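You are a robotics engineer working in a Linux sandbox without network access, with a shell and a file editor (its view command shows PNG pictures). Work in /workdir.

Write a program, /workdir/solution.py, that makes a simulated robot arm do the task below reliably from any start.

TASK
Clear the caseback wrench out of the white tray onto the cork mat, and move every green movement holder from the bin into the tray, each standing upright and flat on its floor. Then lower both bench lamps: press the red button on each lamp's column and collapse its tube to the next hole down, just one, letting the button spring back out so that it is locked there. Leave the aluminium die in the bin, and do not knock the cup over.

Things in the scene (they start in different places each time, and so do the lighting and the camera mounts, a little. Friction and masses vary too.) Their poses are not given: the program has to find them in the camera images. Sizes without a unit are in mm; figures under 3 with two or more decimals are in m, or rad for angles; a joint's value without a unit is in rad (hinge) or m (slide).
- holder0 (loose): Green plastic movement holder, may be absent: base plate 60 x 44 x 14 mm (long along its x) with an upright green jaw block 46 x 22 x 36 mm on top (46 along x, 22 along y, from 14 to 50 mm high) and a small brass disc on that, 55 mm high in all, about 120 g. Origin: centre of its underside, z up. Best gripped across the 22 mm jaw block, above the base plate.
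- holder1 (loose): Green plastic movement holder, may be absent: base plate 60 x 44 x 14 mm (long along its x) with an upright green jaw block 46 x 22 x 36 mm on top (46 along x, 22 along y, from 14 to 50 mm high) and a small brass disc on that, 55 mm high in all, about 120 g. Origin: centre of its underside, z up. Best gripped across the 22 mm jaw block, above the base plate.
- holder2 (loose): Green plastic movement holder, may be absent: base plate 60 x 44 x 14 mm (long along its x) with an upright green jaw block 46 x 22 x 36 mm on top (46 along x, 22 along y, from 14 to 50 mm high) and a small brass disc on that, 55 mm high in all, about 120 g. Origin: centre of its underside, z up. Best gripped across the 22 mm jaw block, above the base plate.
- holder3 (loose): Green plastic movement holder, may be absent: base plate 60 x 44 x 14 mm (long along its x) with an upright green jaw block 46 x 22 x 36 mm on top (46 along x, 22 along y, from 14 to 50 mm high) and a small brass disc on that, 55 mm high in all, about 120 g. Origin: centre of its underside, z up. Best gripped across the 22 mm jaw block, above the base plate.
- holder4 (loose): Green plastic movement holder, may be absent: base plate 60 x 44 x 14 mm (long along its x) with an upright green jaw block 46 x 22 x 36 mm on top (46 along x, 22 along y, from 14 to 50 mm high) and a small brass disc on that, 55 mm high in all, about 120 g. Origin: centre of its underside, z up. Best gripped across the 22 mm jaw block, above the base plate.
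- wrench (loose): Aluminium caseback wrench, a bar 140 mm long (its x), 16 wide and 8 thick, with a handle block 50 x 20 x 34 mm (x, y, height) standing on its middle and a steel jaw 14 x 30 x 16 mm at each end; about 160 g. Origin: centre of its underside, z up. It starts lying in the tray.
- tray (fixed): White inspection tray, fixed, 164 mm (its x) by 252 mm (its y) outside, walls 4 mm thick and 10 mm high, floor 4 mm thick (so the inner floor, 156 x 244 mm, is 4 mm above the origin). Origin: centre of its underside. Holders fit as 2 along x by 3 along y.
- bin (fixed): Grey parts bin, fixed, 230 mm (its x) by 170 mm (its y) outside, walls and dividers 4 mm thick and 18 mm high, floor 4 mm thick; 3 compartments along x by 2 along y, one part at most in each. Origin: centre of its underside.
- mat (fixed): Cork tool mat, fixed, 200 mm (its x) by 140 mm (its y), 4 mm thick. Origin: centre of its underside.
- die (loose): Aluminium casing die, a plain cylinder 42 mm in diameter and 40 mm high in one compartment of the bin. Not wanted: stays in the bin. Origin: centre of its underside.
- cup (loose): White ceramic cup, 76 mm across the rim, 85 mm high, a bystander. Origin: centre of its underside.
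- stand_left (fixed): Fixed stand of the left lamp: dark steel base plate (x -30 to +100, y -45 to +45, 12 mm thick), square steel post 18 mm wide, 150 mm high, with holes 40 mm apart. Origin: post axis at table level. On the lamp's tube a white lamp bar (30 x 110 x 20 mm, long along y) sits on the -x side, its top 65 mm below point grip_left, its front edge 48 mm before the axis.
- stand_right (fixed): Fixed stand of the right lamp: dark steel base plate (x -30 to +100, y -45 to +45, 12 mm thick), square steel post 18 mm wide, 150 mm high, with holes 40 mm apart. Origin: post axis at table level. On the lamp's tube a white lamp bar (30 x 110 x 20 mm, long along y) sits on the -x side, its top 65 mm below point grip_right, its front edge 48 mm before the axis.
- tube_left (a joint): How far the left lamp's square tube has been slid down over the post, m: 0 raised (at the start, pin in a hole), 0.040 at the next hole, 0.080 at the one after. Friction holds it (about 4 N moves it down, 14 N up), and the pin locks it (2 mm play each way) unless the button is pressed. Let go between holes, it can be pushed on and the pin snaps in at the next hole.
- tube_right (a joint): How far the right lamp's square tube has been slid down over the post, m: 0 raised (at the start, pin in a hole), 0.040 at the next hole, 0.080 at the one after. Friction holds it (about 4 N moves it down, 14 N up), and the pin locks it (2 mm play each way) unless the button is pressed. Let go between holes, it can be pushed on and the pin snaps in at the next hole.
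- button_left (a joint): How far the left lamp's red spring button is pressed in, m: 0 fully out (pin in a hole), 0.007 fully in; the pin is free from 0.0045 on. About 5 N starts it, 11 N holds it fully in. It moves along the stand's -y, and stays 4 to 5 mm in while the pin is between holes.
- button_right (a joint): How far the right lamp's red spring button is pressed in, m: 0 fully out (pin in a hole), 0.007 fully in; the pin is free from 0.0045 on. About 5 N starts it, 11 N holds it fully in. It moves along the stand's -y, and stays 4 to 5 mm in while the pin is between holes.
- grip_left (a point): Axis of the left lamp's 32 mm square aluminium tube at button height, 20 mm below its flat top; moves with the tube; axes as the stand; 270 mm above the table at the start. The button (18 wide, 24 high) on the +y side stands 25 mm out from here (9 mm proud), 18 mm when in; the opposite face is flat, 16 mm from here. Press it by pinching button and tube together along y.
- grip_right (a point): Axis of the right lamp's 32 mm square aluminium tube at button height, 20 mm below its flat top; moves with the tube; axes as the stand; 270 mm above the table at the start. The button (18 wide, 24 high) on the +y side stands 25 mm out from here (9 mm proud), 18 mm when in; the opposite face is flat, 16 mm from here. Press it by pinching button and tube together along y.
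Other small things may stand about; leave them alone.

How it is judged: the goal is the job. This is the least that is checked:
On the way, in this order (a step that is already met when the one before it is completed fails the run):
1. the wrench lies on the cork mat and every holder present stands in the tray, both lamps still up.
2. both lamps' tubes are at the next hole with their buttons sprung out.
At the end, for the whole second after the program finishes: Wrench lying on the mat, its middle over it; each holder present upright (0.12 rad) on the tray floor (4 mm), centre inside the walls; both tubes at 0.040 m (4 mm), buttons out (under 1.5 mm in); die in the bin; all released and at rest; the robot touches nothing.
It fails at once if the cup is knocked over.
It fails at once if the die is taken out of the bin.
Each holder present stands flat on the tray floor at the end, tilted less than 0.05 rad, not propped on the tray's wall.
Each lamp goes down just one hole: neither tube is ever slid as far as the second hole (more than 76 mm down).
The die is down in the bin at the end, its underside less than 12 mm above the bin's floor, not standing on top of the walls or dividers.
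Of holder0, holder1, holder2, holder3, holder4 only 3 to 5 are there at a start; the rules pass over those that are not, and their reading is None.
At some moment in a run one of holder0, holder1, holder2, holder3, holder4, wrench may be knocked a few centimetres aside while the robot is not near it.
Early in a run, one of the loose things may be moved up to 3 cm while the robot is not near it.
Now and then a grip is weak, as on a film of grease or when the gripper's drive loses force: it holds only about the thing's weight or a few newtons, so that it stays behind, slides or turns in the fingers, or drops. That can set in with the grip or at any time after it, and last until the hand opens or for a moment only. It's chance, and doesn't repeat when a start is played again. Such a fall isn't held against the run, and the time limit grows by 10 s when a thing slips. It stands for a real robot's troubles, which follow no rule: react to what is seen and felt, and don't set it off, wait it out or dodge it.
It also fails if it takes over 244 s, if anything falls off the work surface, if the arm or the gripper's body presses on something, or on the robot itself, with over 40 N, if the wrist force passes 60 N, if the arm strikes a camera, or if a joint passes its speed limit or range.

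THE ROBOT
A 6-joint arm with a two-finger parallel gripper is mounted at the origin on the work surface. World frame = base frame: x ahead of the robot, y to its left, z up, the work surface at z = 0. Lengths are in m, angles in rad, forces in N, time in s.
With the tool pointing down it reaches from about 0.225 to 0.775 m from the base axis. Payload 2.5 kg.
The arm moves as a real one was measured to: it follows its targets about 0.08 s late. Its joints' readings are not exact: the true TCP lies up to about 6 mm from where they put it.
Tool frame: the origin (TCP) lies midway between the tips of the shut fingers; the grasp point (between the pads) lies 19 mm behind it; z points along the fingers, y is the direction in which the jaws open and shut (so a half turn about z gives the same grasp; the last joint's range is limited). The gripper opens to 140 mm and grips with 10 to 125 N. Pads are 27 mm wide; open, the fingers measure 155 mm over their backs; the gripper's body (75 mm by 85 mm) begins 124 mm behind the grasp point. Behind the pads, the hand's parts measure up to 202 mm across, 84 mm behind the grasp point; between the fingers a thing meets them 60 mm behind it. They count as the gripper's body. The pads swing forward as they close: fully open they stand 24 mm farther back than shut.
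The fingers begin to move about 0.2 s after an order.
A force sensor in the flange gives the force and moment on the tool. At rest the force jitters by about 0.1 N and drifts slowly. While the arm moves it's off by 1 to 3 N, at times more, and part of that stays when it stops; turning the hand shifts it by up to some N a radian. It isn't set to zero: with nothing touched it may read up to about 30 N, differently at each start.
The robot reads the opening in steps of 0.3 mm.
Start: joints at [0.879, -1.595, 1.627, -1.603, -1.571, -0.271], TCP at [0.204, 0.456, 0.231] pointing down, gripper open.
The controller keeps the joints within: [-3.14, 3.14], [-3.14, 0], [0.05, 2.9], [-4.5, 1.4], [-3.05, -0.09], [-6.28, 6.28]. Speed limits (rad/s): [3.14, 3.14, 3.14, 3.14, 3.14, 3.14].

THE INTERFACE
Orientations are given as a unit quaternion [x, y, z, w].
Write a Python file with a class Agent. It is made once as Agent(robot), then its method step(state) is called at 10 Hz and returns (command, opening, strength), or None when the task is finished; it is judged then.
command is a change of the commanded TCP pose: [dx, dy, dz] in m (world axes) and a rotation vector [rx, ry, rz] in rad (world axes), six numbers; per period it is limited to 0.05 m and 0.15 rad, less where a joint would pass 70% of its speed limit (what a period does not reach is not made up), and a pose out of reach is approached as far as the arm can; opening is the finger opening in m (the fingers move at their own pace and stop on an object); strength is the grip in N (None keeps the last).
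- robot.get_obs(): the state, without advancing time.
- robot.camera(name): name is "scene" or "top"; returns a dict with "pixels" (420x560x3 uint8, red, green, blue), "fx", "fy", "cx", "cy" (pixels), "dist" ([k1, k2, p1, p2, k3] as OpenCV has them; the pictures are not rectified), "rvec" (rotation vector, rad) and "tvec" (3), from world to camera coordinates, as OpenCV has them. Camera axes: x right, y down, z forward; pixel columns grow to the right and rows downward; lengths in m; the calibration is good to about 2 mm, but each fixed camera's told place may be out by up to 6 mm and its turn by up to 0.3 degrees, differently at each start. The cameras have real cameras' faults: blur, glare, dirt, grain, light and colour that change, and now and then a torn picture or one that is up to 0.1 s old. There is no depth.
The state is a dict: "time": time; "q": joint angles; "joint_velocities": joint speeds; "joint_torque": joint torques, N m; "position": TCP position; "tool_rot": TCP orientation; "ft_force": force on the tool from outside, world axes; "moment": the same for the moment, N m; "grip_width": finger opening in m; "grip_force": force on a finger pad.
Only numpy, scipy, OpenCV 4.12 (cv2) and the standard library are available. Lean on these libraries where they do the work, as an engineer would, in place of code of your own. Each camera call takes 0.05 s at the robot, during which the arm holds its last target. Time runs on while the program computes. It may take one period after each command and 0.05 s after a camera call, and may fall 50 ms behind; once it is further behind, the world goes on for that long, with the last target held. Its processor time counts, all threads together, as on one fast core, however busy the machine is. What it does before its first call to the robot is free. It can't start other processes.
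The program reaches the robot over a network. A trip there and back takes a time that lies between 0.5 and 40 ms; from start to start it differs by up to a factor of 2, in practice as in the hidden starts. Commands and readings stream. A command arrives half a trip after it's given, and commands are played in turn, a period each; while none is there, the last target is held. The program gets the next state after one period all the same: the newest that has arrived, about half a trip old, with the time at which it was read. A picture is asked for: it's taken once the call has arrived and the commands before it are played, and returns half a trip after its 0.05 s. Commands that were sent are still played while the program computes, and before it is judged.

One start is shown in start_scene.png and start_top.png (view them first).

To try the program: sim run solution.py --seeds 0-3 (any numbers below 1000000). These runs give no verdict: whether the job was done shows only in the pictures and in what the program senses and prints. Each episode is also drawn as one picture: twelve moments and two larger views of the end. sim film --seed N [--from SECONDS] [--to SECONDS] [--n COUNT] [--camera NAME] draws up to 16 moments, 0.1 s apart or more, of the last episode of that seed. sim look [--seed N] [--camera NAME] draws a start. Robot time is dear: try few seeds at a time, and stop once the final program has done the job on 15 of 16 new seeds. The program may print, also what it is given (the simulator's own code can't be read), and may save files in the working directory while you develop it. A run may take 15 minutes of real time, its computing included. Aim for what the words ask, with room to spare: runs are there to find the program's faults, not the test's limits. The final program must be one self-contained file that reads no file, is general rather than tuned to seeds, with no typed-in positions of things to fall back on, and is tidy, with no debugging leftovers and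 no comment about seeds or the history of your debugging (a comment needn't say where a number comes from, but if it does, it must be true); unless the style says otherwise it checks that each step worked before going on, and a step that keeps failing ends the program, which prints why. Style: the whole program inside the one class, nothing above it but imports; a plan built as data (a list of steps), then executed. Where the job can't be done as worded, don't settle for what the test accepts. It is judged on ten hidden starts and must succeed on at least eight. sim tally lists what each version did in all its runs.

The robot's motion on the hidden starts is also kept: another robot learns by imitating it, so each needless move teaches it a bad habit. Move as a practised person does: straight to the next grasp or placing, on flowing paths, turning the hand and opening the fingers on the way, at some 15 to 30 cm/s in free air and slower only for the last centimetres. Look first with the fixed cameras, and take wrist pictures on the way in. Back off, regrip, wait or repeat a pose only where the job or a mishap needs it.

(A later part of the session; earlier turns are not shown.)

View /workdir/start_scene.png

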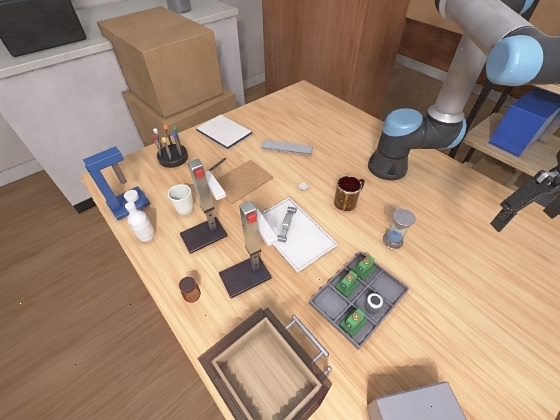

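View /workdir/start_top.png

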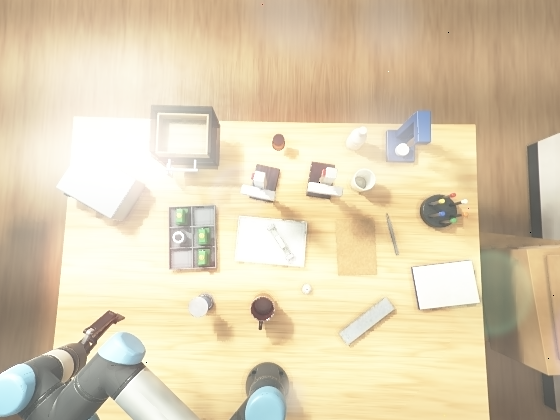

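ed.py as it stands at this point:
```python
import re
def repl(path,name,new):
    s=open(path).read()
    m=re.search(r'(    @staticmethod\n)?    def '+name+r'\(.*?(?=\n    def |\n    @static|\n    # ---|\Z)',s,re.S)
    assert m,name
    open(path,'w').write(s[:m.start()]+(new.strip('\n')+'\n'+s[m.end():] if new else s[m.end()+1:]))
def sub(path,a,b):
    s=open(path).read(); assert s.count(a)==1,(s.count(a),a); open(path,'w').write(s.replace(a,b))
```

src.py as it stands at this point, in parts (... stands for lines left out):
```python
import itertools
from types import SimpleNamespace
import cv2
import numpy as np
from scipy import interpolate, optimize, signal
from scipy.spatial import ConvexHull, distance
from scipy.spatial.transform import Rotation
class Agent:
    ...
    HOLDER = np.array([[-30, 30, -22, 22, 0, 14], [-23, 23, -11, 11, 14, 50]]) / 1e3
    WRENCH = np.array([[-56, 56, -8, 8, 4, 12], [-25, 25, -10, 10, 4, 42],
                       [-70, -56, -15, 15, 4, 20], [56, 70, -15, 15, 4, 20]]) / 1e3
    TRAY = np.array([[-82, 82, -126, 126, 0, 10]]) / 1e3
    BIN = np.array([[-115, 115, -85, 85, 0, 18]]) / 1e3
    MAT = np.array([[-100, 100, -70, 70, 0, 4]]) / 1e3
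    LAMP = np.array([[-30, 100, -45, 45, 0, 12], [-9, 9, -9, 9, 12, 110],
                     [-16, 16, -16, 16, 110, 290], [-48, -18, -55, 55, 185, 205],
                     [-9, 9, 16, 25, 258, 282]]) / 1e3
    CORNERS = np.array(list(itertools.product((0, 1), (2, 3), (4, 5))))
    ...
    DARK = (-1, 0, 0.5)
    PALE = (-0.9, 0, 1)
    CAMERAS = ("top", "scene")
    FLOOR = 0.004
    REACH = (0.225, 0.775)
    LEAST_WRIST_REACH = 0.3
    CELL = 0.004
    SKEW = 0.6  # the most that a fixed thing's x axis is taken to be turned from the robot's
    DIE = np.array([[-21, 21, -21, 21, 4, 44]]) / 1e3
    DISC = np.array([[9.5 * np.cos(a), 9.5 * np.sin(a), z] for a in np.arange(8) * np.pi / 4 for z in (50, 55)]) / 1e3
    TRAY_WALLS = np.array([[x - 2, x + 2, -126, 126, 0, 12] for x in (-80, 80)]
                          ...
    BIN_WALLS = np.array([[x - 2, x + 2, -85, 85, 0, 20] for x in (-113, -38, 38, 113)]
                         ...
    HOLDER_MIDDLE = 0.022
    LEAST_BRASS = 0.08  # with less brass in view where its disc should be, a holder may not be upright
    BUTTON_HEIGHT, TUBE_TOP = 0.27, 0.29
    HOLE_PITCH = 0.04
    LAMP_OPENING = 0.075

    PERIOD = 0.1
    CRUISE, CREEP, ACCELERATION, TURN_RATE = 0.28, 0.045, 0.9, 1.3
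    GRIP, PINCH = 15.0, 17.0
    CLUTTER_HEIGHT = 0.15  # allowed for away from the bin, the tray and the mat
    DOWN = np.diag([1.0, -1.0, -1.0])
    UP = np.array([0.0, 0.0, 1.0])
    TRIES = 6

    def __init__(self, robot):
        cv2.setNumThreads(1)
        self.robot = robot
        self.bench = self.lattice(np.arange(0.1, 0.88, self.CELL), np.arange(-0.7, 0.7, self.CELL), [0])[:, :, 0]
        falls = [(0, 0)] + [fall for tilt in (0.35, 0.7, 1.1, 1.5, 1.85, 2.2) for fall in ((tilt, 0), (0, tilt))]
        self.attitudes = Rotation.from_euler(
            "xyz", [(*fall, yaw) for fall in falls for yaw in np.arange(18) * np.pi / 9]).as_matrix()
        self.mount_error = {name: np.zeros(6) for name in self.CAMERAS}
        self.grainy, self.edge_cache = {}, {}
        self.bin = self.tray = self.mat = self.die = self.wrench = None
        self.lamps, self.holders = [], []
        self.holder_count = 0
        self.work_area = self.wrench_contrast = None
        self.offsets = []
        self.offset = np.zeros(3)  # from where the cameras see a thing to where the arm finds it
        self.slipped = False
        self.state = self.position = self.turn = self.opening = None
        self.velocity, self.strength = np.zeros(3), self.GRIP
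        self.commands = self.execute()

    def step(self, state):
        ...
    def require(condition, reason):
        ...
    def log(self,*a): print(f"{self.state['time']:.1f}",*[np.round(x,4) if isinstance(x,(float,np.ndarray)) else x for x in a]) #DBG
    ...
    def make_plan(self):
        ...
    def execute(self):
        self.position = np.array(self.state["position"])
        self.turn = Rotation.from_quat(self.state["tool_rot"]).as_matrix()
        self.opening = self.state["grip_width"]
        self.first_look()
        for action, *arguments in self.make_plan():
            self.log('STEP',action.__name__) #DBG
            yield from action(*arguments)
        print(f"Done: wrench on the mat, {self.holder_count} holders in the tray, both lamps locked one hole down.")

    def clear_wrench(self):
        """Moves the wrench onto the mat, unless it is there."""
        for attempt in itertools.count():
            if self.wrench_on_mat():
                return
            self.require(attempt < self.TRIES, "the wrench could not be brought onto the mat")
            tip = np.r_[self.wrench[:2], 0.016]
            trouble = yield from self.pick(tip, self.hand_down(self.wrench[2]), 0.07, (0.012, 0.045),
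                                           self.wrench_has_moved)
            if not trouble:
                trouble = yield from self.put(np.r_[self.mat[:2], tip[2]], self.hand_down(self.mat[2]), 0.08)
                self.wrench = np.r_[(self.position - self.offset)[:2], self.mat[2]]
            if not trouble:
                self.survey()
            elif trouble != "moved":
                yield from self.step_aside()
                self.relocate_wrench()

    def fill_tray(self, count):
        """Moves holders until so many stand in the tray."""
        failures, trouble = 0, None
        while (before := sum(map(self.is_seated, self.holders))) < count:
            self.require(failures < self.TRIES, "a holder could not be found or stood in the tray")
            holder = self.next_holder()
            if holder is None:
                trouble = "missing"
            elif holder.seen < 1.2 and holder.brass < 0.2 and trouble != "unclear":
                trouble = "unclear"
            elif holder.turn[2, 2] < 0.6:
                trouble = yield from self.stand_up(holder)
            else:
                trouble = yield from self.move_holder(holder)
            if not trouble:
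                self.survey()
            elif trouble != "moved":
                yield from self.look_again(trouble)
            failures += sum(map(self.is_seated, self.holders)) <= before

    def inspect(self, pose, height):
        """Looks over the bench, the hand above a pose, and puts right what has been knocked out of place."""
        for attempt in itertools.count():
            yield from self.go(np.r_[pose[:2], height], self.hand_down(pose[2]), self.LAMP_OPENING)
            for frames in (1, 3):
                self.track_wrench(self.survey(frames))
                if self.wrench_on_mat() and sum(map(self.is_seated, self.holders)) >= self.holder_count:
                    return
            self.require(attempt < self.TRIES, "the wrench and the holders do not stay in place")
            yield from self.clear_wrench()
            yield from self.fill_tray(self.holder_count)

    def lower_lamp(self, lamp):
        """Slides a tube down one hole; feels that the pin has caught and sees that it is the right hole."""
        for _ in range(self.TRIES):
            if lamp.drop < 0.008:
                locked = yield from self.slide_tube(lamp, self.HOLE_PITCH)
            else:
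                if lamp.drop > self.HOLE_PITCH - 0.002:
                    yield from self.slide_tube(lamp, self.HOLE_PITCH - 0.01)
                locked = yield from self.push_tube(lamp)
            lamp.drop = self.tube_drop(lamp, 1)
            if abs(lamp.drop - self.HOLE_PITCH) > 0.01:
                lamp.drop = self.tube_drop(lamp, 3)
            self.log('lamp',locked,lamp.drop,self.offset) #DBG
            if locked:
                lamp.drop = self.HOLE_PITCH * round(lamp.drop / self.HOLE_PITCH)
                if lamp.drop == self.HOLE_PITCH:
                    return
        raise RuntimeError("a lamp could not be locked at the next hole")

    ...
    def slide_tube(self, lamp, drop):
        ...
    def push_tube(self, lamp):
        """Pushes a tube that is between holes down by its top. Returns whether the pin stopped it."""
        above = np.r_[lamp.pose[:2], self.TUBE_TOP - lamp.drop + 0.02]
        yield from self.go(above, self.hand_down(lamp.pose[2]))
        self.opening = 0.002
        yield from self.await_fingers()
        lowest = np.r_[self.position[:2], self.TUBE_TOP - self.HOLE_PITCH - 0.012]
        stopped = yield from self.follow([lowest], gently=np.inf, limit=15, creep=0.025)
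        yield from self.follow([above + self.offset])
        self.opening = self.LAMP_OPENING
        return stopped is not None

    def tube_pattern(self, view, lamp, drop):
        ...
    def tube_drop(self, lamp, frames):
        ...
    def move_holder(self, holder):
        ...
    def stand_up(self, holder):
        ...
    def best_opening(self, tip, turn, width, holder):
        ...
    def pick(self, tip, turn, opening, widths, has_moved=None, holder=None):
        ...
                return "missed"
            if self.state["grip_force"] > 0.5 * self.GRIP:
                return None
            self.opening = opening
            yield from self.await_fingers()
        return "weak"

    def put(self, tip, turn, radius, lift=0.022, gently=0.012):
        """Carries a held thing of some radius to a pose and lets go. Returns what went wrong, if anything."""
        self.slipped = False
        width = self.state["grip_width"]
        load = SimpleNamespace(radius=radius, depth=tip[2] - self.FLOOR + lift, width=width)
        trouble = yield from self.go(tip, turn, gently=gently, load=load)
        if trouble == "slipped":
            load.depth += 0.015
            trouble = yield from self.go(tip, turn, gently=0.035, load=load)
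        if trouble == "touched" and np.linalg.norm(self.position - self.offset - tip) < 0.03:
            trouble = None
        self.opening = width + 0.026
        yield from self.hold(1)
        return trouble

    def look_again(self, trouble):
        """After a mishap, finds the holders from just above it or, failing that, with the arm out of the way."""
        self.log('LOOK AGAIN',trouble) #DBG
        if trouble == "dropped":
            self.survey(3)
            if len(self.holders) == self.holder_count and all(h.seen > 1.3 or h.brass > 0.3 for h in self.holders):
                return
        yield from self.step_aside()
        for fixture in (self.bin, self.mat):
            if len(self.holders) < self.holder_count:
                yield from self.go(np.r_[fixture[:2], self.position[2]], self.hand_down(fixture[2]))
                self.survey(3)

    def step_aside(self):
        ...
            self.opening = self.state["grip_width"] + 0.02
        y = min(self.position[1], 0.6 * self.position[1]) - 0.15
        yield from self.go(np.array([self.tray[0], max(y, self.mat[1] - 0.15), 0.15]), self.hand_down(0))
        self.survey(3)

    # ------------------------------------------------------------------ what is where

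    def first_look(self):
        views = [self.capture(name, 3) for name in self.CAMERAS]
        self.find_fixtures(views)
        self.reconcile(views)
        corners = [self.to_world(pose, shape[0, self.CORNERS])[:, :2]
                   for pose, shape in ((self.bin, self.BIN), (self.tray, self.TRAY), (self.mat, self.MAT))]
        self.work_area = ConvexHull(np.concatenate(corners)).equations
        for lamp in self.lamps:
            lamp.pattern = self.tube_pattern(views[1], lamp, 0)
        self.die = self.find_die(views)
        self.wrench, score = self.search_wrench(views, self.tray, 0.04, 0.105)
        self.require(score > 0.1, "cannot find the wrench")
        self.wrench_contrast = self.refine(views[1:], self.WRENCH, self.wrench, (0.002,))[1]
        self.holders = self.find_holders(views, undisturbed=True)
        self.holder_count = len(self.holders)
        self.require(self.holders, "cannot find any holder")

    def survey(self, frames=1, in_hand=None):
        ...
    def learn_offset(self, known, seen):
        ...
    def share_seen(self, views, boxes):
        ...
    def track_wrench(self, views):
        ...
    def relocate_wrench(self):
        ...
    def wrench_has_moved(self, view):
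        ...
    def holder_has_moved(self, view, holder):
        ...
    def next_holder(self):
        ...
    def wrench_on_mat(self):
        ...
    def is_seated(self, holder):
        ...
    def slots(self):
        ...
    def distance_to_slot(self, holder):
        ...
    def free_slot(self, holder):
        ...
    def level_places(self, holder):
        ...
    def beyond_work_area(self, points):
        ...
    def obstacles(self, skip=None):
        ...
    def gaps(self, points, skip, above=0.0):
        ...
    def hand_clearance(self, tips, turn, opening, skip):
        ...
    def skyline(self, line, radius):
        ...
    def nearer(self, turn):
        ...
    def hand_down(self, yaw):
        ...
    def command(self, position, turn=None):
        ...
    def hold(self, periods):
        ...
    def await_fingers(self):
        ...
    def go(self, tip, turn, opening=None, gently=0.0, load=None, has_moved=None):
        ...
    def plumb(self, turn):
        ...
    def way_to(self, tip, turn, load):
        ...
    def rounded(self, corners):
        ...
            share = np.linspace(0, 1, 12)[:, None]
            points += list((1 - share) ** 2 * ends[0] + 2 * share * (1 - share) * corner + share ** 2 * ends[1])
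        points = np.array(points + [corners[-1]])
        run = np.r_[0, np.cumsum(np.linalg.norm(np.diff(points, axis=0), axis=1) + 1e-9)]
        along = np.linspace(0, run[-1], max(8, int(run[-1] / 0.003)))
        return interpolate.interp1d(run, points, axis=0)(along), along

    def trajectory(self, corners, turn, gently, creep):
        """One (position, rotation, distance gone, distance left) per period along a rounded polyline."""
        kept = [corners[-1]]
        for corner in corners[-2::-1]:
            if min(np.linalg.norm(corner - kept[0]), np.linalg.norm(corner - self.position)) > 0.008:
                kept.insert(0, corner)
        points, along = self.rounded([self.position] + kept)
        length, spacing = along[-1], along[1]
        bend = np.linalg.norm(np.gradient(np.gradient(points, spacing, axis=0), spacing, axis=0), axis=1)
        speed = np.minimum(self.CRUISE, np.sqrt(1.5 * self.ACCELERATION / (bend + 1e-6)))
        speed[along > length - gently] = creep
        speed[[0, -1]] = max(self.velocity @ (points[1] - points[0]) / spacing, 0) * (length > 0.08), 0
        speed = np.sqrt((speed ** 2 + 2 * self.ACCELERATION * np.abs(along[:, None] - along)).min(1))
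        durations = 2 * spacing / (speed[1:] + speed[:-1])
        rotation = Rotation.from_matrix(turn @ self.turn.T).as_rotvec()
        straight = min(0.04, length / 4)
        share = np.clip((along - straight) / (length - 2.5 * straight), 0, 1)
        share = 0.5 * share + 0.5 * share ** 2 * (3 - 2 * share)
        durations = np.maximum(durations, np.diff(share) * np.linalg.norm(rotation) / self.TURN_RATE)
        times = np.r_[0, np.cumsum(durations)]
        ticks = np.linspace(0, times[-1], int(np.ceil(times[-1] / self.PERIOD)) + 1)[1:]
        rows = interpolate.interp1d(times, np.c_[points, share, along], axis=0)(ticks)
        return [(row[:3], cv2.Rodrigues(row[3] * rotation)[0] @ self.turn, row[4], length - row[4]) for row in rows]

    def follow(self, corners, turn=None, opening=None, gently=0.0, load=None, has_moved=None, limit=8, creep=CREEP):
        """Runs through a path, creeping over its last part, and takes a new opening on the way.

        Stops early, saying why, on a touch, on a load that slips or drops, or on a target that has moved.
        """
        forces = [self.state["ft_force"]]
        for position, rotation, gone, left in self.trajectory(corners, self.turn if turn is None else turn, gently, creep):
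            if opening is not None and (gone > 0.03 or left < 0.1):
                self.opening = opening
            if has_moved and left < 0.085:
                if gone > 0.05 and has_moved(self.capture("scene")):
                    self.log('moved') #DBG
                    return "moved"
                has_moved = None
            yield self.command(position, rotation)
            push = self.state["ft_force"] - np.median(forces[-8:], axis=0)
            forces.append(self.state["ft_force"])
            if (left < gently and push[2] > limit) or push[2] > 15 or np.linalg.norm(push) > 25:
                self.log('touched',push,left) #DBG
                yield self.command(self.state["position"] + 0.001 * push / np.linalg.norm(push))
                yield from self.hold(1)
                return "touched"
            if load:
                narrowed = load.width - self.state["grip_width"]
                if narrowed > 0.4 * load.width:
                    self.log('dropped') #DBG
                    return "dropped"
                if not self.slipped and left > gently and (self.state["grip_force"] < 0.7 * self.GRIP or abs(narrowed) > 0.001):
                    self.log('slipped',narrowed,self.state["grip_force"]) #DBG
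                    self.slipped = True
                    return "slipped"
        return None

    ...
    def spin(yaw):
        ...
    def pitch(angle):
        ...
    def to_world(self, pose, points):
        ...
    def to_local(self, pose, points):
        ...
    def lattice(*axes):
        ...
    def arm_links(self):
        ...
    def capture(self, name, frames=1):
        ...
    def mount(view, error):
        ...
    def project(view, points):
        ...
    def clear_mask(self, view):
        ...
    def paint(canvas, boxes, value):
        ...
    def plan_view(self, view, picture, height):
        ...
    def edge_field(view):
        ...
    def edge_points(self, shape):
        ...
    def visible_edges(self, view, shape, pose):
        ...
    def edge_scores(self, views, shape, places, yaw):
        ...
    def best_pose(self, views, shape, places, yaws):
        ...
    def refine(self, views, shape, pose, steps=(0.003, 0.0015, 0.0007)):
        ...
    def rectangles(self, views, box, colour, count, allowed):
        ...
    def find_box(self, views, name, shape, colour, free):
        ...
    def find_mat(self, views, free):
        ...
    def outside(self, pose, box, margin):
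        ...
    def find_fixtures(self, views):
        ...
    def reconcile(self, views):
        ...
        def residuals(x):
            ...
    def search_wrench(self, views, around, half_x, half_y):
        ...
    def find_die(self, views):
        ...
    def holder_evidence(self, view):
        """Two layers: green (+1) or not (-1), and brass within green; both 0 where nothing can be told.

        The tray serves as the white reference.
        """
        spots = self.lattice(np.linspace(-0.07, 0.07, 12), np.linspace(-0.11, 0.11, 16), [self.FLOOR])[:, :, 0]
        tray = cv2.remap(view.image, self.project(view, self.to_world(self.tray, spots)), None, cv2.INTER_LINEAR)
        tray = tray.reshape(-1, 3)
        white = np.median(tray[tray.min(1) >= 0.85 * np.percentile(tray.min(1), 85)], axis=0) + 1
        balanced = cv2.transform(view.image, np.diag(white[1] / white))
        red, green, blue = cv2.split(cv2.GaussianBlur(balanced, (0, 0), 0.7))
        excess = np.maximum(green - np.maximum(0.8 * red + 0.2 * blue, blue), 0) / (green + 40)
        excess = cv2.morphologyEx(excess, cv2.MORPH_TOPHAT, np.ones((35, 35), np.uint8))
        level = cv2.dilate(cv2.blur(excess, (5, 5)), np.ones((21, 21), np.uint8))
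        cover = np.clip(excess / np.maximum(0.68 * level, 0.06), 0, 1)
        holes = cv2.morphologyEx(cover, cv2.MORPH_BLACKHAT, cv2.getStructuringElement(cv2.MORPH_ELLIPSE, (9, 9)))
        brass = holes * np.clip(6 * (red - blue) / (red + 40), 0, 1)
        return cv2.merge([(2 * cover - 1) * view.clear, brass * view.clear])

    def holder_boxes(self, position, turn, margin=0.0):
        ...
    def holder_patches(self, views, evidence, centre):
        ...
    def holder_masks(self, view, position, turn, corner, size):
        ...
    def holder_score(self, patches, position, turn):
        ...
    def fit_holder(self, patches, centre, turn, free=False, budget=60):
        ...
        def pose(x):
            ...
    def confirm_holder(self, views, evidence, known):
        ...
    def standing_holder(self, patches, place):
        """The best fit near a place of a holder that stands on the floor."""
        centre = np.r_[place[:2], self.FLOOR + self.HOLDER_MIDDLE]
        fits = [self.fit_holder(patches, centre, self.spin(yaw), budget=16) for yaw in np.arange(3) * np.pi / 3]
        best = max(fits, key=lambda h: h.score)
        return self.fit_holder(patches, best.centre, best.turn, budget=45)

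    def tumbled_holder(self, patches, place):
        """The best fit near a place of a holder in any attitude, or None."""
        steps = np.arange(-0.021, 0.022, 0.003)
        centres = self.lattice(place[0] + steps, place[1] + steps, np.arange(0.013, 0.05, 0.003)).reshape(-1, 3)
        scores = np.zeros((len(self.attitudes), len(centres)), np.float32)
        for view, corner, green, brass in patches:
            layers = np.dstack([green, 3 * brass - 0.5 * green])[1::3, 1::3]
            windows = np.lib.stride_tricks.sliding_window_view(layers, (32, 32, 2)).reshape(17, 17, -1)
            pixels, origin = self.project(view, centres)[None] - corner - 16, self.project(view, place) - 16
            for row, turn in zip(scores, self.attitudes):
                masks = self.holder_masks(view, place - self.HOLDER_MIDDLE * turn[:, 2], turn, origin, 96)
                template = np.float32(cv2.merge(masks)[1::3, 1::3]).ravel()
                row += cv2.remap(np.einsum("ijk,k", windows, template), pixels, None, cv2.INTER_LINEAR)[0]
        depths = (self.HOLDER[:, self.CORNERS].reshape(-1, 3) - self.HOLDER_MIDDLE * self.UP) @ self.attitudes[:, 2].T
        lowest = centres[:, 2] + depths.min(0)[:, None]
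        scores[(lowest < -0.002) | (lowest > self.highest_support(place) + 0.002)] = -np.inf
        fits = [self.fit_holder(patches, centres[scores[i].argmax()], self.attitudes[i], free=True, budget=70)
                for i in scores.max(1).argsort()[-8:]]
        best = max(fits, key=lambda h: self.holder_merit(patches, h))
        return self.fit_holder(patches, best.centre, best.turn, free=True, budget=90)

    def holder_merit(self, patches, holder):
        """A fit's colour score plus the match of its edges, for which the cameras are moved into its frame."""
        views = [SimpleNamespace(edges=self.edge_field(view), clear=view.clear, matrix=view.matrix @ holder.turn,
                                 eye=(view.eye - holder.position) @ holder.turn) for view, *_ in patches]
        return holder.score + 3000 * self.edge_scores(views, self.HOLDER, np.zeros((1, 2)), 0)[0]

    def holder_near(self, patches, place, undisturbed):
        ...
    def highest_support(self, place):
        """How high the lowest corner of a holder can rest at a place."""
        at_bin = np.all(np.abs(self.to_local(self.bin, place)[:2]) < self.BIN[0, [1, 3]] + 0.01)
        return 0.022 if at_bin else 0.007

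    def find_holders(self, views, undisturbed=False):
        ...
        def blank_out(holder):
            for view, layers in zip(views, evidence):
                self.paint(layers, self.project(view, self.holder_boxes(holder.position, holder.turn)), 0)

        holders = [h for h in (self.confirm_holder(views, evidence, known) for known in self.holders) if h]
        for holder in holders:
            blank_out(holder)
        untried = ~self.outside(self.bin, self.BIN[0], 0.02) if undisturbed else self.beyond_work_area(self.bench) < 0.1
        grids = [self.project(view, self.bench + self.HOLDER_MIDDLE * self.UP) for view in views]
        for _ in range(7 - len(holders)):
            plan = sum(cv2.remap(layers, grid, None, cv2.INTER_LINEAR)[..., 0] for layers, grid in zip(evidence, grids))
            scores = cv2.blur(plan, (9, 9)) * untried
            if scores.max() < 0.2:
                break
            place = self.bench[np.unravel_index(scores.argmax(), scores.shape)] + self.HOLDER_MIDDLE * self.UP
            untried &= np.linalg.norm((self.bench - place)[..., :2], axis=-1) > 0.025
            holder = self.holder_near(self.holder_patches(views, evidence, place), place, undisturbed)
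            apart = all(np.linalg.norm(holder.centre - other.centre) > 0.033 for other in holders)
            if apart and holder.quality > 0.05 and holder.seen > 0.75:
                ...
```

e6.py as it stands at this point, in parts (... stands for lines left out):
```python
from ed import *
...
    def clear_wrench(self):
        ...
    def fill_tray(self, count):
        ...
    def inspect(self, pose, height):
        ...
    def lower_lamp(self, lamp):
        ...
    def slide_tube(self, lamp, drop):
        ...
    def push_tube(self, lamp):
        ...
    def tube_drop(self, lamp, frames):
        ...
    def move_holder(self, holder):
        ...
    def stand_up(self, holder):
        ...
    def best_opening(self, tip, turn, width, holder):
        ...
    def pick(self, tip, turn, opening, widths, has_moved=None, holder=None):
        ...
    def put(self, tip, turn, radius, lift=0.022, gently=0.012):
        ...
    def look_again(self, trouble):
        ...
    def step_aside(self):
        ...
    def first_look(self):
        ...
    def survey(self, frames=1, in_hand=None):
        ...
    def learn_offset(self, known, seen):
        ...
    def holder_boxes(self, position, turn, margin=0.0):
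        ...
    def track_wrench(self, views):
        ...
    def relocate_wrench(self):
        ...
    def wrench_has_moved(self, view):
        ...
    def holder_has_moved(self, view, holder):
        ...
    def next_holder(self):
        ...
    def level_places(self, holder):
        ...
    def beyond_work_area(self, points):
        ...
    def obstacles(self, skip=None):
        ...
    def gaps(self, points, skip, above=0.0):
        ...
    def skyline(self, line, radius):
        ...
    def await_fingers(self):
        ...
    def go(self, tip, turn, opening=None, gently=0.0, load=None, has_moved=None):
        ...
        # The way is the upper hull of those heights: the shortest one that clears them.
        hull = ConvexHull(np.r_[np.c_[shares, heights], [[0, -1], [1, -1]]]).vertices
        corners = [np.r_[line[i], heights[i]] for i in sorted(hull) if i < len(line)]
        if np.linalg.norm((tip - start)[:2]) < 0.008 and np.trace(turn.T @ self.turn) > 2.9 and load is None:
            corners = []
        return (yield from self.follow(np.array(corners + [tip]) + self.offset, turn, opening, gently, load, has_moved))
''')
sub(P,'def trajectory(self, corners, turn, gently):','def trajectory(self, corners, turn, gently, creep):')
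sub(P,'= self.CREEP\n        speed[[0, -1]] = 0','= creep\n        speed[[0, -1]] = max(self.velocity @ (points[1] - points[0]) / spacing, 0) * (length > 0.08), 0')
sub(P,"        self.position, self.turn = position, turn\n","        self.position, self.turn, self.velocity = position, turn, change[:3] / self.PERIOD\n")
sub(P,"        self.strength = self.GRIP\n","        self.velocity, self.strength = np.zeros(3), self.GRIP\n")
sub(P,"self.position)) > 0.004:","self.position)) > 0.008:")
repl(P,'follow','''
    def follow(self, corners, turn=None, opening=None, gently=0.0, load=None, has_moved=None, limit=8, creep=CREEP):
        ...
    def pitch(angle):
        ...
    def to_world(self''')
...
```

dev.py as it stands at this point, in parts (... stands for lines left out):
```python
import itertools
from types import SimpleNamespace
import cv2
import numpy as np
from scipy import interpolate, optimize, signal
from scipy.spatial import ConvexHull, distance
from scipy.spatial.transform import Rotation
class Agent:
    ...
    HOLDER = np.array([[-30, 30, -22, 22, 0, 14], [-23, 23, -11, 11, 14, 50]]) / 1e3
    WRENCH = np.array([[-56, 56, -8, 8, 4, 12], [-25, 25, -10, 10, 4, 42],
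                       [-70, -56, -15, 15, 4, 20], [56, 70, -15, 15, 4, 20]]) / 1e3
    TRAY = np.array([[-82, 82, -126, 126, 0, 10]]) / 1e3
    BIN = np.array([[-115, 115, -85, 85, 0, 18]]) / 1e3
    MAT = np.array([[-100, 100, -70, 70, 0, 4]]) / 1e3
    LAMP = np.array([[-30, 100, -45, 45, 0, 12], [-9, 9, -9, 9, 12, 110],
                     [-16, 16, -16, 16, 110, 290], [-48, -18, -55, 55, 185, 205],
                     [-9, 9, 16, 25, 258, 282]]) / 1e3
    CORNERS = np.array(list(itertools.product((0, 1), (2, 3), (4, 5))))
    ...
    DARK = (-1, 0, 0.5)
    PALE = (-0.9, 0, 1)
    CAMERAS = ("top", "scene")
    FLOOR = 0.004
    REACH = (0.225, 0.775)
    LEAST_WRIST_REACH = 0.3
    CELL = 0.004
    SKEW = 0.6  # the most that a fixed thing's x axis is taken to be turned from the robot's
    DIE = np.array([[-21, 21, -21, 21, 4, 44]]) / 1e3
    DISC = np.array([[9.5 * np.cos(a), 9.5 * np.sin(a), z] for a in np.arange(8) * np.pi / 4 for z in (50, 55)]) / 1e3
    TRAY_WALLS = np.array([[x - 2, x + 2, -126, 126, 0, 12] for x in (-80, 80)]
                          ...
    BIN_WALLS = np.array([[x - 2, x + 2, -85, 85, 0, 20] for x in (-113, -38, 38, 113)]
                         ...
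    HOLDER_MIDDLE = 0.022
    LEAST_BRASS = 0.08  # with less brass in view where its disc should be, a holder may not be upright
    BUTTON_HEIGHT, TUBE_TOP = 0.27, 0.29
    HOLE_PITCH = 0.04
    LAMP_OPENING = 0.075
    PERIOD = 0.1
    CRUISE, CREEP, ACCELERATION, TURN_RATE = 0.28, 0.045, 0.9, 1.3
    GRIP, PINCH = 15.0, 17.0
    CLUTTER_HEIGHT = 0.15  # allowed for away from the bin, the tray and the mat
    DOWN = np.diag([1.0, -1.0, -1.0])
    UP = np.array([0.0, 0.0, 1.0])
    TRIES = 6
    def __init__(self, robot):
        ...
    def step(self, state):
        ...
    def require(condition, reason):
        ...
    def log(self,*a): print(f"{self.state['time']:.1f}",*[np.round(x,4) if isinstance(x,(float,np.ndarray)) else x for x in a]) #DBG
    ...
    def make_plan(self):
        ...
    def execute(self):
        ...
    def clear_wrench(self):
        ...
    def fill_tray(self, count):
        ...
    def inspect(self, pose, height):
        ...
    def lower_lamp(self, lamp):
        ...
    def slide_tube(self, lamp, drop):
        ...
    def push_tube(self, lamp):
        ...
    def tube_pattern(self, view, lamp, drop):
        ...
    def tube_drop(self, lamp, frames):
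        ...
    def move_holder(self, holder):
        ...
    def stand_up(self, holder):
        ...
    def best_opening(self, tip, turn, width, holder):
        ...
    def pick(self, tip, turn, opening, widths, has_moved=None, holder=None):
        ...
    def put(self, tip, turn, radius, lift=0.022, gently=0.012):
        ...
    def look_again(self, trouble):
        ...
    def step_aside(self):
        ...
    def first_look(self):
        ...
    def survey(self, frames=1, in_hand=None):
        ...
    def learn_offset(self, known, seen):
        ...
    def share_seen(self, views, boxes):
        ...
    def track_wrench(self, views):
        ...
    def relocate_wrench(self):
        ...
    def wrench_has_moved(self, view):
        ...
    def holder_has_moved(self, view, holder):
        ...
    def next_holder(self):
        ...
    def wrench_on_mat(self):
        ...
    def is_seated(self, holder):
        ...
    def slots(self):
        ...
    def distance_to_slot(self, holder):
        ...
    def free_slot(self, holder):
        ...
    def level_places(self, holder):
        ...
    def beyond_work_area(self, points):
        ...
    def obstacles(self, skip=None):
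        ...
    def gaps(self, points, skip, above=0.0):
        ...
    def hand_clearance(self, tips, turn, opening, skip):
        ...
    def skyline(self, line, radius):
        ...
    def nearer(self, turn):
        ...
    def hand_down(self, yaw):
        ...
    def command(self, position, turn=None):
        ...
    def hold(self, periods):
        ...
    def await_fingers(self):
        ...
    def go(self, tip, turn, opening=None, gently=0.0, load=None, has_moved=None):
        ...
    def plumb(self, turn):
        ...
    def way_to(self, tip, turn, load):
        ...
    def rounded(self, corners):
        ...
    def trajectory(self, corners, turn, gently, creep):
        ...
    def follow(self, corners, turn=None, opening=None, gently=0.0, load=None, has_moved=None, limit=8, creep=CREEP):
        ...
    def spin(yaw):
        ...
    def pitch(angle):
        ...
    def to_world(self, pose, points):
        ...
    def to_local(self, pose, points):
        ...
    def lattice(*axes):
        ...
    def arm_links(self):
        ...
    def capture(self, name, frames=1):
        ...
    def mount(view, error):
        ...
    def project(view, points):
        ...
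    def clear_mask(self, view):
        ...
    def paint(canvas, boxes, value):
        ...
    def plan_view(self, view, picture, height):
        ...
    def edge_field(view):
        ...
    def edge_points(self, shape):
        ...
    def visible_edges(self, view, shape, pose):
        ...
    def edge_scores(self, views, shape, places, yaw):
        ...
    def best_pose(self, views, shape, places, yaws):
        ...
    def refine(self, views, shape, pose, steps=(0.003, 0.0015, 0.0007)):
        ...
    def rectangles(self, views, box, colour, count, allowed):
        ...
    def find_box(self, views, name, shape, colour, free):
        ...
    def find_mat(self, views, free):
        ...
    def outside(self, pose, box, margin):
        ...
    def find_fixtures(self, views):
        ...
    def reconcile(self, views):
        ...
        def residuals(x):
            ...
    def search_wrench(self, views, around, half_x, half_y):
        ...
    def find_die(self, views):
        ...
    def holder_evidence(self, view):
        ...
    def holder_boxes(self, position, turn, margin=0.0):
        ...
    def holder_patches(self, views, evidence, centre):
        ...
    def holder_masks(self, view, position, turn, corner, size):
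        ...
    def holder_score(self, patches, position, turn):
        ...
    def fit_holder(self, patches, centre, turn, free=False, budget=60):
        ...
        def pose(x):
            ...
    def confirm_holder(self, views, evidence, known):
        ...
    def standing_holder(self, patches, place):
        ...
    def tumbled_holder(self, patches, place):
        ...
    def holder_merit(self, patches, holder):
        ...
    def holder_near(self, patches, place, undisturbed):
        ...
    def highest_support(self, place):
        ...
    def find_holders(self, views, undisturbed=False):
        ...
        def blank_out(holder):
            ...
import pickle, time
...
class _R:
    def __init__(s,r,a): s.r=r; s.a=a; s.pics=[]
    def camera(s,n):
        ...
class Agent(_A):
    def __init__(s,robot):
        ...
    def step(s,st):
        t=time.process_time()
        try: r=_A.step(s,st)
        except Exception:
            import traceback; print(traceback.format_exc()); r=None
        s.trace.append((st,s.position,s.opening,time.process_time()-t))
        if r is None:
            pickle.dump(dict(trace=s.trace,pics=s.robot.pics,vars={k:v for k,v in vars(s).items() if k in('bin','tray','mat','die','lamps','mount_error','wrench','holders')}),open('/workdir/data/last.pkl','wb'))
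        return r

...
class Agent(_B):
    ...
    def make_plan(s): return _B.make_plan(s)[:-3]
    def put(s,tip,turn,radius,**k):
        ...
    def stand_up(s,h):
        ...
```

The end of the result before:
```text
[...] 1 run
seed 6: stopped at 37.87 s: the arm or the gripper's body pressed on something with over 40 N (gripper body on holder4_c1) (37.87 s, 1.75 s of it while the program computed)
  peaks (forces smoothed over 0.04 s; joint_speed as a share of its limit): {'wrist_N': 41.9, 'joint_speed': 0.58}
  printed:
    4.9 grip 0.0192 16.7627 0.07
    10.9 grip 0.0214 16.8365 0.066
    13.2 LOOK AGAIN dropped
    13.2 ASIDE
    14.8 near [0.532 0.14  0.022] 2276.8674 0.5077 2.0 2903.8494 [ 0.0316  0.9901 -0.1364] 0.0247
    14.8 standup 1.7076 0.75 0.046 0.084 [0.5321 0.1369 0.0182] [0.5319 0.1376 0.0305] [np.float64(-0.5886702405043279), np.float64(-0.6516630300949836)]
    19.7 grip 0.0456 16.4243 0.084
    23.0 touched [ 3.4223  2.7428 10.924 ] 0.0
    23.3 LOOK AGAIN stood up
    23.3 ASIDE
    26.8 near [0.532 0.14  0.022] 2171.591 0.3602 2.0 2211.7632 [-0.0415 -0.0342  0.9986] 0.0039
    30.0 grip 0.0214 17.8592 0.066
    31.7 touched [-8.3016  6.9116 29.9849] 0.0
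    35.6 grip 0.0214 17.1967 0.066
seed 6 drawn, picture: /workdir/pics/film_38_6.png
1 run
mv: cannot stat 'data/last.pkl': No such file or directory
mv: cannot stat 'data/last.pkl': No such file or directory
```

```bash
cd /workdir; cat > e13.py <<'E'
from ed import *
P='src.py'
sub(P,"        centre = np.r_[place[:2], self.FLOOR + self.HOLDER_MIDDLE]\n","""        raised = any(self.is_over(pose, shape, place) for pose, shape in self.fixtures())
        centre = np.r_[place[:2], self.FLOOR * raised + self.HOLDER_MIDDLE]
""")
repl(P,'wrench_on_mat','''
    def fixtures(self):
        return (self.bin, self.BIN), (self.tray, self.TRAY), (self.mat, self.MAT)

    def is_over(self, pose, shape, point, margin=0.0):
        return np.all(np.abs(self.to_local(pose, point)[:2]) < shape[0, [1, 3]] + margin)

    def wrench_on_mat(self):
        return self.is_over(self.mat, self.MAT, np.r_[self.wrench[:2], 0], -0.018)
''')
sub(P,'''        at_bin = np.all(np.abs(self.to_local(self.bin, place)[:2]) < self.BIN[0, [1, 3]] + 0.01)
        return 0.022 if at_bin else 0.007''','''        return 0.022 if self.is_over(self.bin, self.BIN, place, 0.01) else 0.007''')
sub(P,'''[:, :2]
                   for pose, shape in ((self.bin, self.BIN), (self.tray, self.TRAY), (self.mat, self.MAT))]''','[:, :2] for pose, shape in self.fixtures()]')
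E
python3 e13.py
(cat x1.py; echo "DROPS={0:('bin',(-.075,-.018,.075),(.4,0,0)),1:('bin',(0.05,-.098,.075),(.35,0,0)),3:('bin',(.03,0.008,.06),(0,0,0)),4:('bin',(.045,.04,.075),(0,.3,0))}") > xa.py;  H='wrench\|glance' X=xa.py ./go.sh 8
cat > xc.py <<'E'

_B=Agent
class Agent(_B):
    q=[.001,.022,.047]
    def first_look(s):
        _B.first_look(s); s.wrench=s.wrench+[.015,.02,0]
    def move_holder(s,h):
        if not hasattr(s,'once'):
            s.once=1; h.position=h.position+[0,.02,0]; h.centre=h.centre+[0,.02,0]
        return (yield from _B.move_holder(s,h))
    def slide_tube(s,l,d):
        return (yield from _B.slide_tube(s,l,s.q.pop(0) if s.q and d==.04 else d))
E
X=xc.py ./go.sh 10
```

```text
seed 8: stopped at 92.92 s: the program stopped with an error, or used up its computing time (92.92 s, 6.1 s of it while the program computed)
  peaks (forces smoothed over 0.04 s; joint_speed as a share of its limit): {'wrist_N': 52.12, 'joint_speed': 0.7}
  printed:
    4.8 grip 0.0195 15.823 0.07
    10.9 grip 0.0214 16.6448 0.066
    13.3 LOOK AGAIN dropped
    14.9 touched [-15.5682   1.7176  43.6297] 0.0021
    15.6 grip 0.0211 18.5152 0.038
    17.6 touched [-8.3137  7.3729 29.9468] 0.0022
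    17.9 near [0.448 0.276 0.022] 2646.5191 0.6047 1.755 4330.6549 [0.0232 0.5049 0.8629] 0.0118
    21.9 grip 0.0214 16.7901 0.066
    24.1 LOOK AGAIN dropped
    24.1 near [0.448 0.276 0.022] 2216.996 0.622 1.2162 2889.518 [-0.2133  0.5014  0.8385] 0.0174
    24.1 ASIDE
    26.1 near [0.58  0.128 0.022] 1527.9745 0.3454 2.0 2630.4073 [-0.5052  0.2406  0.8288] 0.0204
    26.1 near [0.448 0.276 0.022] 2643.2576 0.5977 1.7718 4256.7927 [0.0137 0.5092 0.8606] 0.0117
    29.9 near [0.448 0.276 0.022] 2434.5021 0.5598 1.757 3866.2855 [0.0305 0.4894 0.8715] 0.0117
    30.6 grip 0.0181 21.3235 0.066
    30.9 slipped 0.0053 15.6752
    32.7 touched [-7.0287  0.5536 23.4567] 0.0284
    33.0 LOOK AGAIN touched
    33.0 ASIDE
    34.4 near [0.508 0.032 0.022] 2057.1811 0.5554 1.7795 2555.4115 [-0.0111  0.9999  0.0111] 0.0237
    34.4 near [0.448 0.276 0.022] 2621.1761 0.5984 1.7678 4236.7866 [0.0149 0.4978 0.8672] 0.0114
    34.4 standup 1.5597 0.35 0.046 0.078 [0.5084 0.0269 0.0147] [0.5089 0.0386 0.0391] [np.float64(-0.5454681046078089), np.float64(-0.6529025664901265)]
    38.5 near [0.448 0.276 0.022] 2577.5318 0.5873 1.7583 4293.0914 [0.0407 0.5068 0.8611] 0.0124
    39.3 grip 0.0453 15.9071 0.078
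    42.1 touched [ 4.463   2.4235 17.934 ] 0.0097
    42.4 LOOK AGAIN stood up
    42.4 ASIDE
    45.9 near [0.448 0.276 0.022] 2616.8001 0.6002 1.7535 4204.5485 [0.029  0.5067 0.8616] 0.012
    45.9 near [0.508 0.06  0.022] 3296.0381 0.5813 2.0 3321.475 [-0.0556 -0.0459  0.9974] 0.0064
    50.7 grip 0.0214 16.0045 0.054
    56.4 grip 0.0214 15.9889 0.054
    60.9 grip 0.0214 16.0839Traceback (most recent call last):
      File "/workdir/dev.py", line 1209, in step
        ~~~~~~~~~~~^^^^^^^^^^^^^^^^^^^^^^^^^^^^^^^^^^^^^^^^^^^^^^^^^^^^^^^^^^^^^^^^^^^^^^^^^^^^^^^^^^^^^^^^^^^^^^^^^^^^^^^^^^^^^^^^^^^^^^^^^^^^^^^^^^^^^^^^^^^^^^^^^^^^^^^^^^^^^^^^^^^^^^^^^^^^^^^^^^^^^^^^^^^^
    OSError: [Errno 27] File too large
     0.066
    63.0 LOOK AGAIN dropped
    63.0 near [0.508 0.068 0.022] 1093.4796 0.1798 1.5384 1167.0336 [0.0631 0.0094 0.998 ] 0.0021
    63.0 ASIDE
    65.0 near [0.548 0.28  0.022] 1993.1553 0.4222 2.0 4957.1641 [-0.3912  0.2616  0.8824] 0.0284
    69.1 grip 0.0214 18.6159 0.066
    74.6 grip 0.0214 18.3556 0.054
    78.7 grip 0.0214 16.5914 0.066
    81.1 LOOK AGAIN dropped
    81.1 ASIDE
    82.8 near [0.568 0.312 0.022] 1875.5917 0.3888 2.0 5057.2753 [-6.651e-01 -5.000e-04  7.467e-01] 0.0219
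    87.3 grip 0.0214 17.4262 0.066
seed 8 drawn, picture: /workdir/pics/film_39_8.png
1 run
seed 10: ran (46.32 s, 0.66 s of it while the program computed)
  peaks (forces smoothed over 0.04 s; joint_speed as a share of its limit): {'wrist_N': 36.22, 'joint_speed': 0.32}
  printed:
    2.9 glance 0.2506 0.3892
    2.9 glance search [0.5253 0.0173 0.9886] 0.2278 [ 0.5108 -0.0029  0.9814] 0.3246
    2.9 moved
    4.7 grip 0.0192 16.7511 0.07
    8.9 glance [ 0.0001 -0.0199  0.    ] 0.539 1.0
    8.9 moved
    10.2 wrench [ 0.498 -0.296 -0.05 ] [ 0.496  -0.29   -0.0786] 0.2371
    10.6 grip 0.0214 18.504 0.066
    14.3 glance [-0.001 -0.001  0.   ] 0.4877 1.0
    15.6 wrench [ 0.498 -0.296 -0.05 ] [ 0.494  -0.29   -0.0786] 0.238
    16.0 grip 0.0214 17.7696 0.066
    19.5 glance [-0.0005 -0.0001  0.    ] 0.4738 1.0
    20.8 wrench [ 0.498 -0.296 -0.05 ] [ 0.494  -0.29   -0.0786] 0.2366
    21.2 grip 0.0214 18.4448 0.054
    25.4 wrench [ 0.498 -0.296 -0.05 ] [ 0.492  -0.294  -0.1357] 0.2057
    27.3 feel 2.6939 6.1936
    27.4 drops [1.9, 1.1, -1.2, -0.6, 0.8, -0.1, -0.5, -0.1, -0.3, -0.3, -0.0, 0.1]
    27.4 drops [1.9, 1.1, -1.2, -0.6, 0.8, -0.0, -0.5, -0.1, -0.3, -0.3, -0.0, 0.1]
    27.4 lamp True 0.001 [ 0.0005 -0.0031  0.    ]
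    29.3 feel 0.0 -0.9171
    29.4 drops [0.0, -0.0, -0.5, -0.5, 1.1, 1.7, 0.1, -1.2, -0.6, -0.1, -0.0, 0.1]
    29.4 drops [0.0, -0.1, -0.5, -0.4, 1.0, 1.7, 0.1, -1.1, -0.6, -0.1, 0.0, 0.1]
    29.4 lamp False 0.024 [ 0.0005 -0.0032  0.    ]
    32.6 touched [-9.4214  2.6569 26.4553] 0.0067
    33.2 drops [-0.4, -0.0, 0.0, 0.1, 0.2, -0.1, -0.6, -0.2, 1.4, 1.6, -0.4, -1.2]
    33.2 lamp True 0.043 [ 0.0005 -0.0032  0.    ]
    37.5 feel 0.0 -0.1878
    37.6 drops [0.2, -0.1, -0.1, 0.3, 0.3, 0.2, -0.1, -0.4, -0.2, 1.0, 1.3, 0.3]
    37.6 lamp False 0.048 [ 0.     -0.0013  0.    ]
    39.3 feel 0.0 -0.3554
    42.3 touched [-5.4644  0.3692 17.4297] 0.0089
    42.9 drops [0.2, -0.1, 0.1, 0.2, 0.0, -0.2, -0.5, -0.0, 1.3, 1.3, 0.2, -0.2]
    42.9 lamp True 0.043 [ 0.     -0.0013  0.    ]
    44.8 wrench [ 0.498 -0.296 -0.05 ] [ 0.494  -0.292  -0.0786] 0.2526
    Done: wrench on the mat, 3 holders in the tray, both lamps locked one hole down.
seed 10 drawn, picture: /workdir/pics/film_40_10.png
1 run
```

```bash
cd /workdir; cat > e14.py <<'E'
from ed import *
P='src.py'
sub(P,"    CRUISE, CREEP, ACCELERATION, TURN_RATE = 0.28, 0.045, 0.9, 1.3","    CRUISE, CREEP, WARY_CREEP = 0.28, 0.045, 0.025\n    ACCELERATION, TURN_RATE = 0.9, 1.3")
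sub(P,"        self.slipped = False\n        self.state","        self.slipped = self.wary = False\n        self.state")
sub(P,", limit=8, creep=CREEP):",", limit=8):")
sub(P,"turn is None else turn, gently, creep)","turn is None else turn, gently)")
sub(P,"turn, gently, creep):","turn, gently):")
sub(P,"] = creep\n","] = self.WARY_CREEP if self.wary else self.CREEP\n")
sub(P,", limit=15, creep=0.025)",", limit=15)")
sub(P,'''        for _ in range(self.TRIES):
            if lamp.drop < 0.008:''','''        for attempt in range(self.TRIES):
            self.wary = attempt > 0
            if lamp.drop < 0.008:''')
sub(P,"            tip = np.r_[self.wrench[:2], 0.016]\n","            self.wary = attempt > 0\n            tip = np.r_[self.wrench[:2], 0.016]\n")
sub(P,"            holder = self.next_holder()\n","            self.wary = failures > 0 or any(h.turn[2, 2] < 0.999 for h in self.holders)\n            holder = self.next_holder()\n")
sub(P,"self.slipped = True","self.slipped = self.wary = True")
sub(P,"self.look_again(trouble)","self.look_again(holder if trouble == \"dropped\" else None)")
s=open(P).read(); i=s.index('    def look_again'); j=s.index('        yield from self.step_aside()\n        for fixture')
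open(P,'w').write(s[:i]+'''    def look_again(self, dropped):
        """Finds the holders after a mishap. Unless a dropped one has just stayed behind, the arm makes way."""
        self.log('LOOK AGAIN') #DBG
        if dropped is not None:
            self.survey(3)
            if any(np.linalg.norm(h.centre - dropped.centre) < 0.012 and h.brass > 0.25 for h in self.holders):
                return
'''+s[j:])
sub(P,"        return holder.score + 3000 * self.edge_scores(views, self.HOLDER, np.zeros((1, 2)), 0)[0]",
"""        unpropped = 0.3 < holder.turn[2, 2] < 0.92 and not self.is_over(self.bin, self.BIN, holder.centre, 0.03)
        return holder.score + 3000 * self.edge_scores(views, self.HOLDER, np.zeros((1, 2)), 0)[0] - 500 * unpropped""")
sub(P,"A fit's colour score plus the match of its edges, for which the cameras are moved into its frame.","A fit's colour score plus the match of its edges, less if it leans with no wall to lean on.")
sub(P,"argsort()[-8:]","argsort()[-10:]")
sub(P,"        return cv2.merge([(2 * cover - 1) * view.clear, brass * view.clear])","""        told = view.clear * (cv2.erode(view.image[..., 2], np.ones((25, 25), np.uint8)) < 230)
        return cv2.merge([(2 * cover - 1) * told, brass * told])""")
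sub(P,"both 0 where nothing can be told.","both 0 where hidden or washed out.")
sub(P,"if apart and holder.quality > 0.05 and","if apart and holder.quality + holder.brass > 0.22 and")
sub(P,'''        self.first_look()
''','''        for attempt in range(3):
            try:
                self.first_look()
                break
            except RuntimeError as reason:
                self.require(attempt < 2, reason)
''')
sub(P,'''    def first_look(self):
''','''    def first_look(self):
        self.lamps, self.holders = [], []
''')
sub(P,"lift=0.022, gently=0.012","lift=0.022, gently=0.016")
sub('tail.txt',"pics=s.robot.pics,","pics=s.robot.pics[:6]+s.robot.pics[6:][-60:],")
sub('tail.txt',"open('/workdir/data/last.pkl','wb'))","open('/workdir/data/last%d.pkl'%k,'wb')); print('DUMP',k)")
sub('tail.txt',"        if r is None:\n","        if r is None:\n            k=abs(s.robot.pics[0][1]['tvec'][0])*1e8//1\n")
E
python3 e14.py; cat > go.sh <<'E'
#!/bin/bash
cat src.py tail.txt $X > dev.py
sim run dev.py --seeds $1 > data/all.txt
python3 - <<'P'
import re,os
for b in re.split(r'(?m)^(?=seed \d+:)',open('data/all.txt').read()):
    m=re.match(r'seed (\d+)',b)
    if m:
        open(f'data/log{m[1]}.txt','w').write(b);k=re.search(r'DUMP (\d+)',b)
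        if k: os.rename(f'data/last{k[1]}.pkl',f'data/r{m[1]}.pkl')
P
grep -v '^          \[\|survey\|STEP [a-z]\|DUMP\|printed\| drops \| feel 2\|wrench \[\|glance [0-9[]\|grip 0.0\(19\|21\)' data/all.txt | sed 's/(forces smoo.*limit)//'
E
time ./go.sh 12-17
```

```text
seed 12: ran (40.6 s, 1.07 s of it while the program computed)
  peaks : {'wrist_N': 11.37, 'joint_speed': 0.35}
    33.1 lamp True 0.039 [-0.0004 -0.0037  0.    ]
    37.0 lamp True 0.04 [-0.0004 -0.0032  0.    ]
    Done: wrench on the mat, 4 holders in the tray, both lamps locked one hole down.
seed 13: ran (36.69 s, 0.68 s of it while the program computed)
  peaks : {'wrist_N': 11.72, 'joint_speed': 0.35}
    28.9 lamp True 0.04 [-0.0001 -0.0037  0.    ]
    33.2 lamp True 0.04 [-0.     -0.0024  0.    ]
    Done: wrench on the mat, 3 holders in the tray, both lamps locked one hole down.
seed 14: ran (50.57 s, 1.34 s of it while the program computed)
  peaks : {'wrist_N': 20.13, 'joint_speed': 0.36}
    18.9 touched [-11.91     1.6142  20.9175] 0.0059
    42.6 lamp True 0.04 [ 0.0003 -0.0065  0.    ]
    46.9 lamp True 0.04 [ 0.0002 -0.0048  0.    ]
    Done: wrench on the mat, 5 holders in the tray, both lamps locked one hole down.
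seed 15: ran (44.54 s, 1.43 s of it while the program computed)
  peaks : {'wrist_N': 23.16, 'joint_speed': 0.32}
    28.2 lamp True 0.04 [ 0.0007 -0.0061  0.    ]
    32.6 lamp True 0.04 [ 0.0002 -0.0032  0.    ]
    34.4 near [ 0.544 -0.032  0.022] 2723.574 0.5896 1.7762 2734.4199 [-0.0292 -0.0024  0.9996] 0.0079
    38.8 slipped 0.0 8.6638
    40.6 touched [-13.2307   2.2911  23.1282] 0.0042
    Done: wrench on the mat, 3 holders in the tray, both lamps locked one hole down.
seed 16: ran (41.7 s, 0.68 s of it while the program computed)
  peaks : {'wrist_N': 10.21, 'joint_speed': 0.34}
    16.4 slipped 0.0 7.5114
    16.5 dropped
    16.6 LOOK AGAIN
    16.6 ASIDE
    34.0 lamp True 0.04 [-0.0001 -0.0013  0.    ]
    38.4 lamp True 0.039 [ 0.0001 -0.0025  0.    ]
    Done: wrench on the mat, 3 holders in the tray, both lamps locked one hole down.
seed 17: ran (36.78 s, 1.07 s of it while the program computed)
  peaks : {'wrist_N': 11.21, 'joint_speed': 0.35}
    29.2 lamp True 0.04 [-0.0002 -0.0041  0.    ]
    33.5 lamp True 0.04 [ 0.0002 -0.0024  0.    ]
    Done: wrench on the mat, 3 holders in the tray, both lamps locked one hole down.
seed 12 drawn, picture: /workdir/pics/film_46_12.png
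seed 13 drawn, picture: /workdir/pics/film_46_13.png
seed 14 drawn, picture: /workdir/pics/film_46_14.png
seed 15 drawn, picture: /workdir/pics/film_46_15.png
seed 16 drawn, picture: /workdir/pics/film_46_16.png
seed 17 drawn, picture: /workdir/pics/film_46_17.png
6 run

real	2m42.554s
user	0m0.072s
sys	0m0.008s
```

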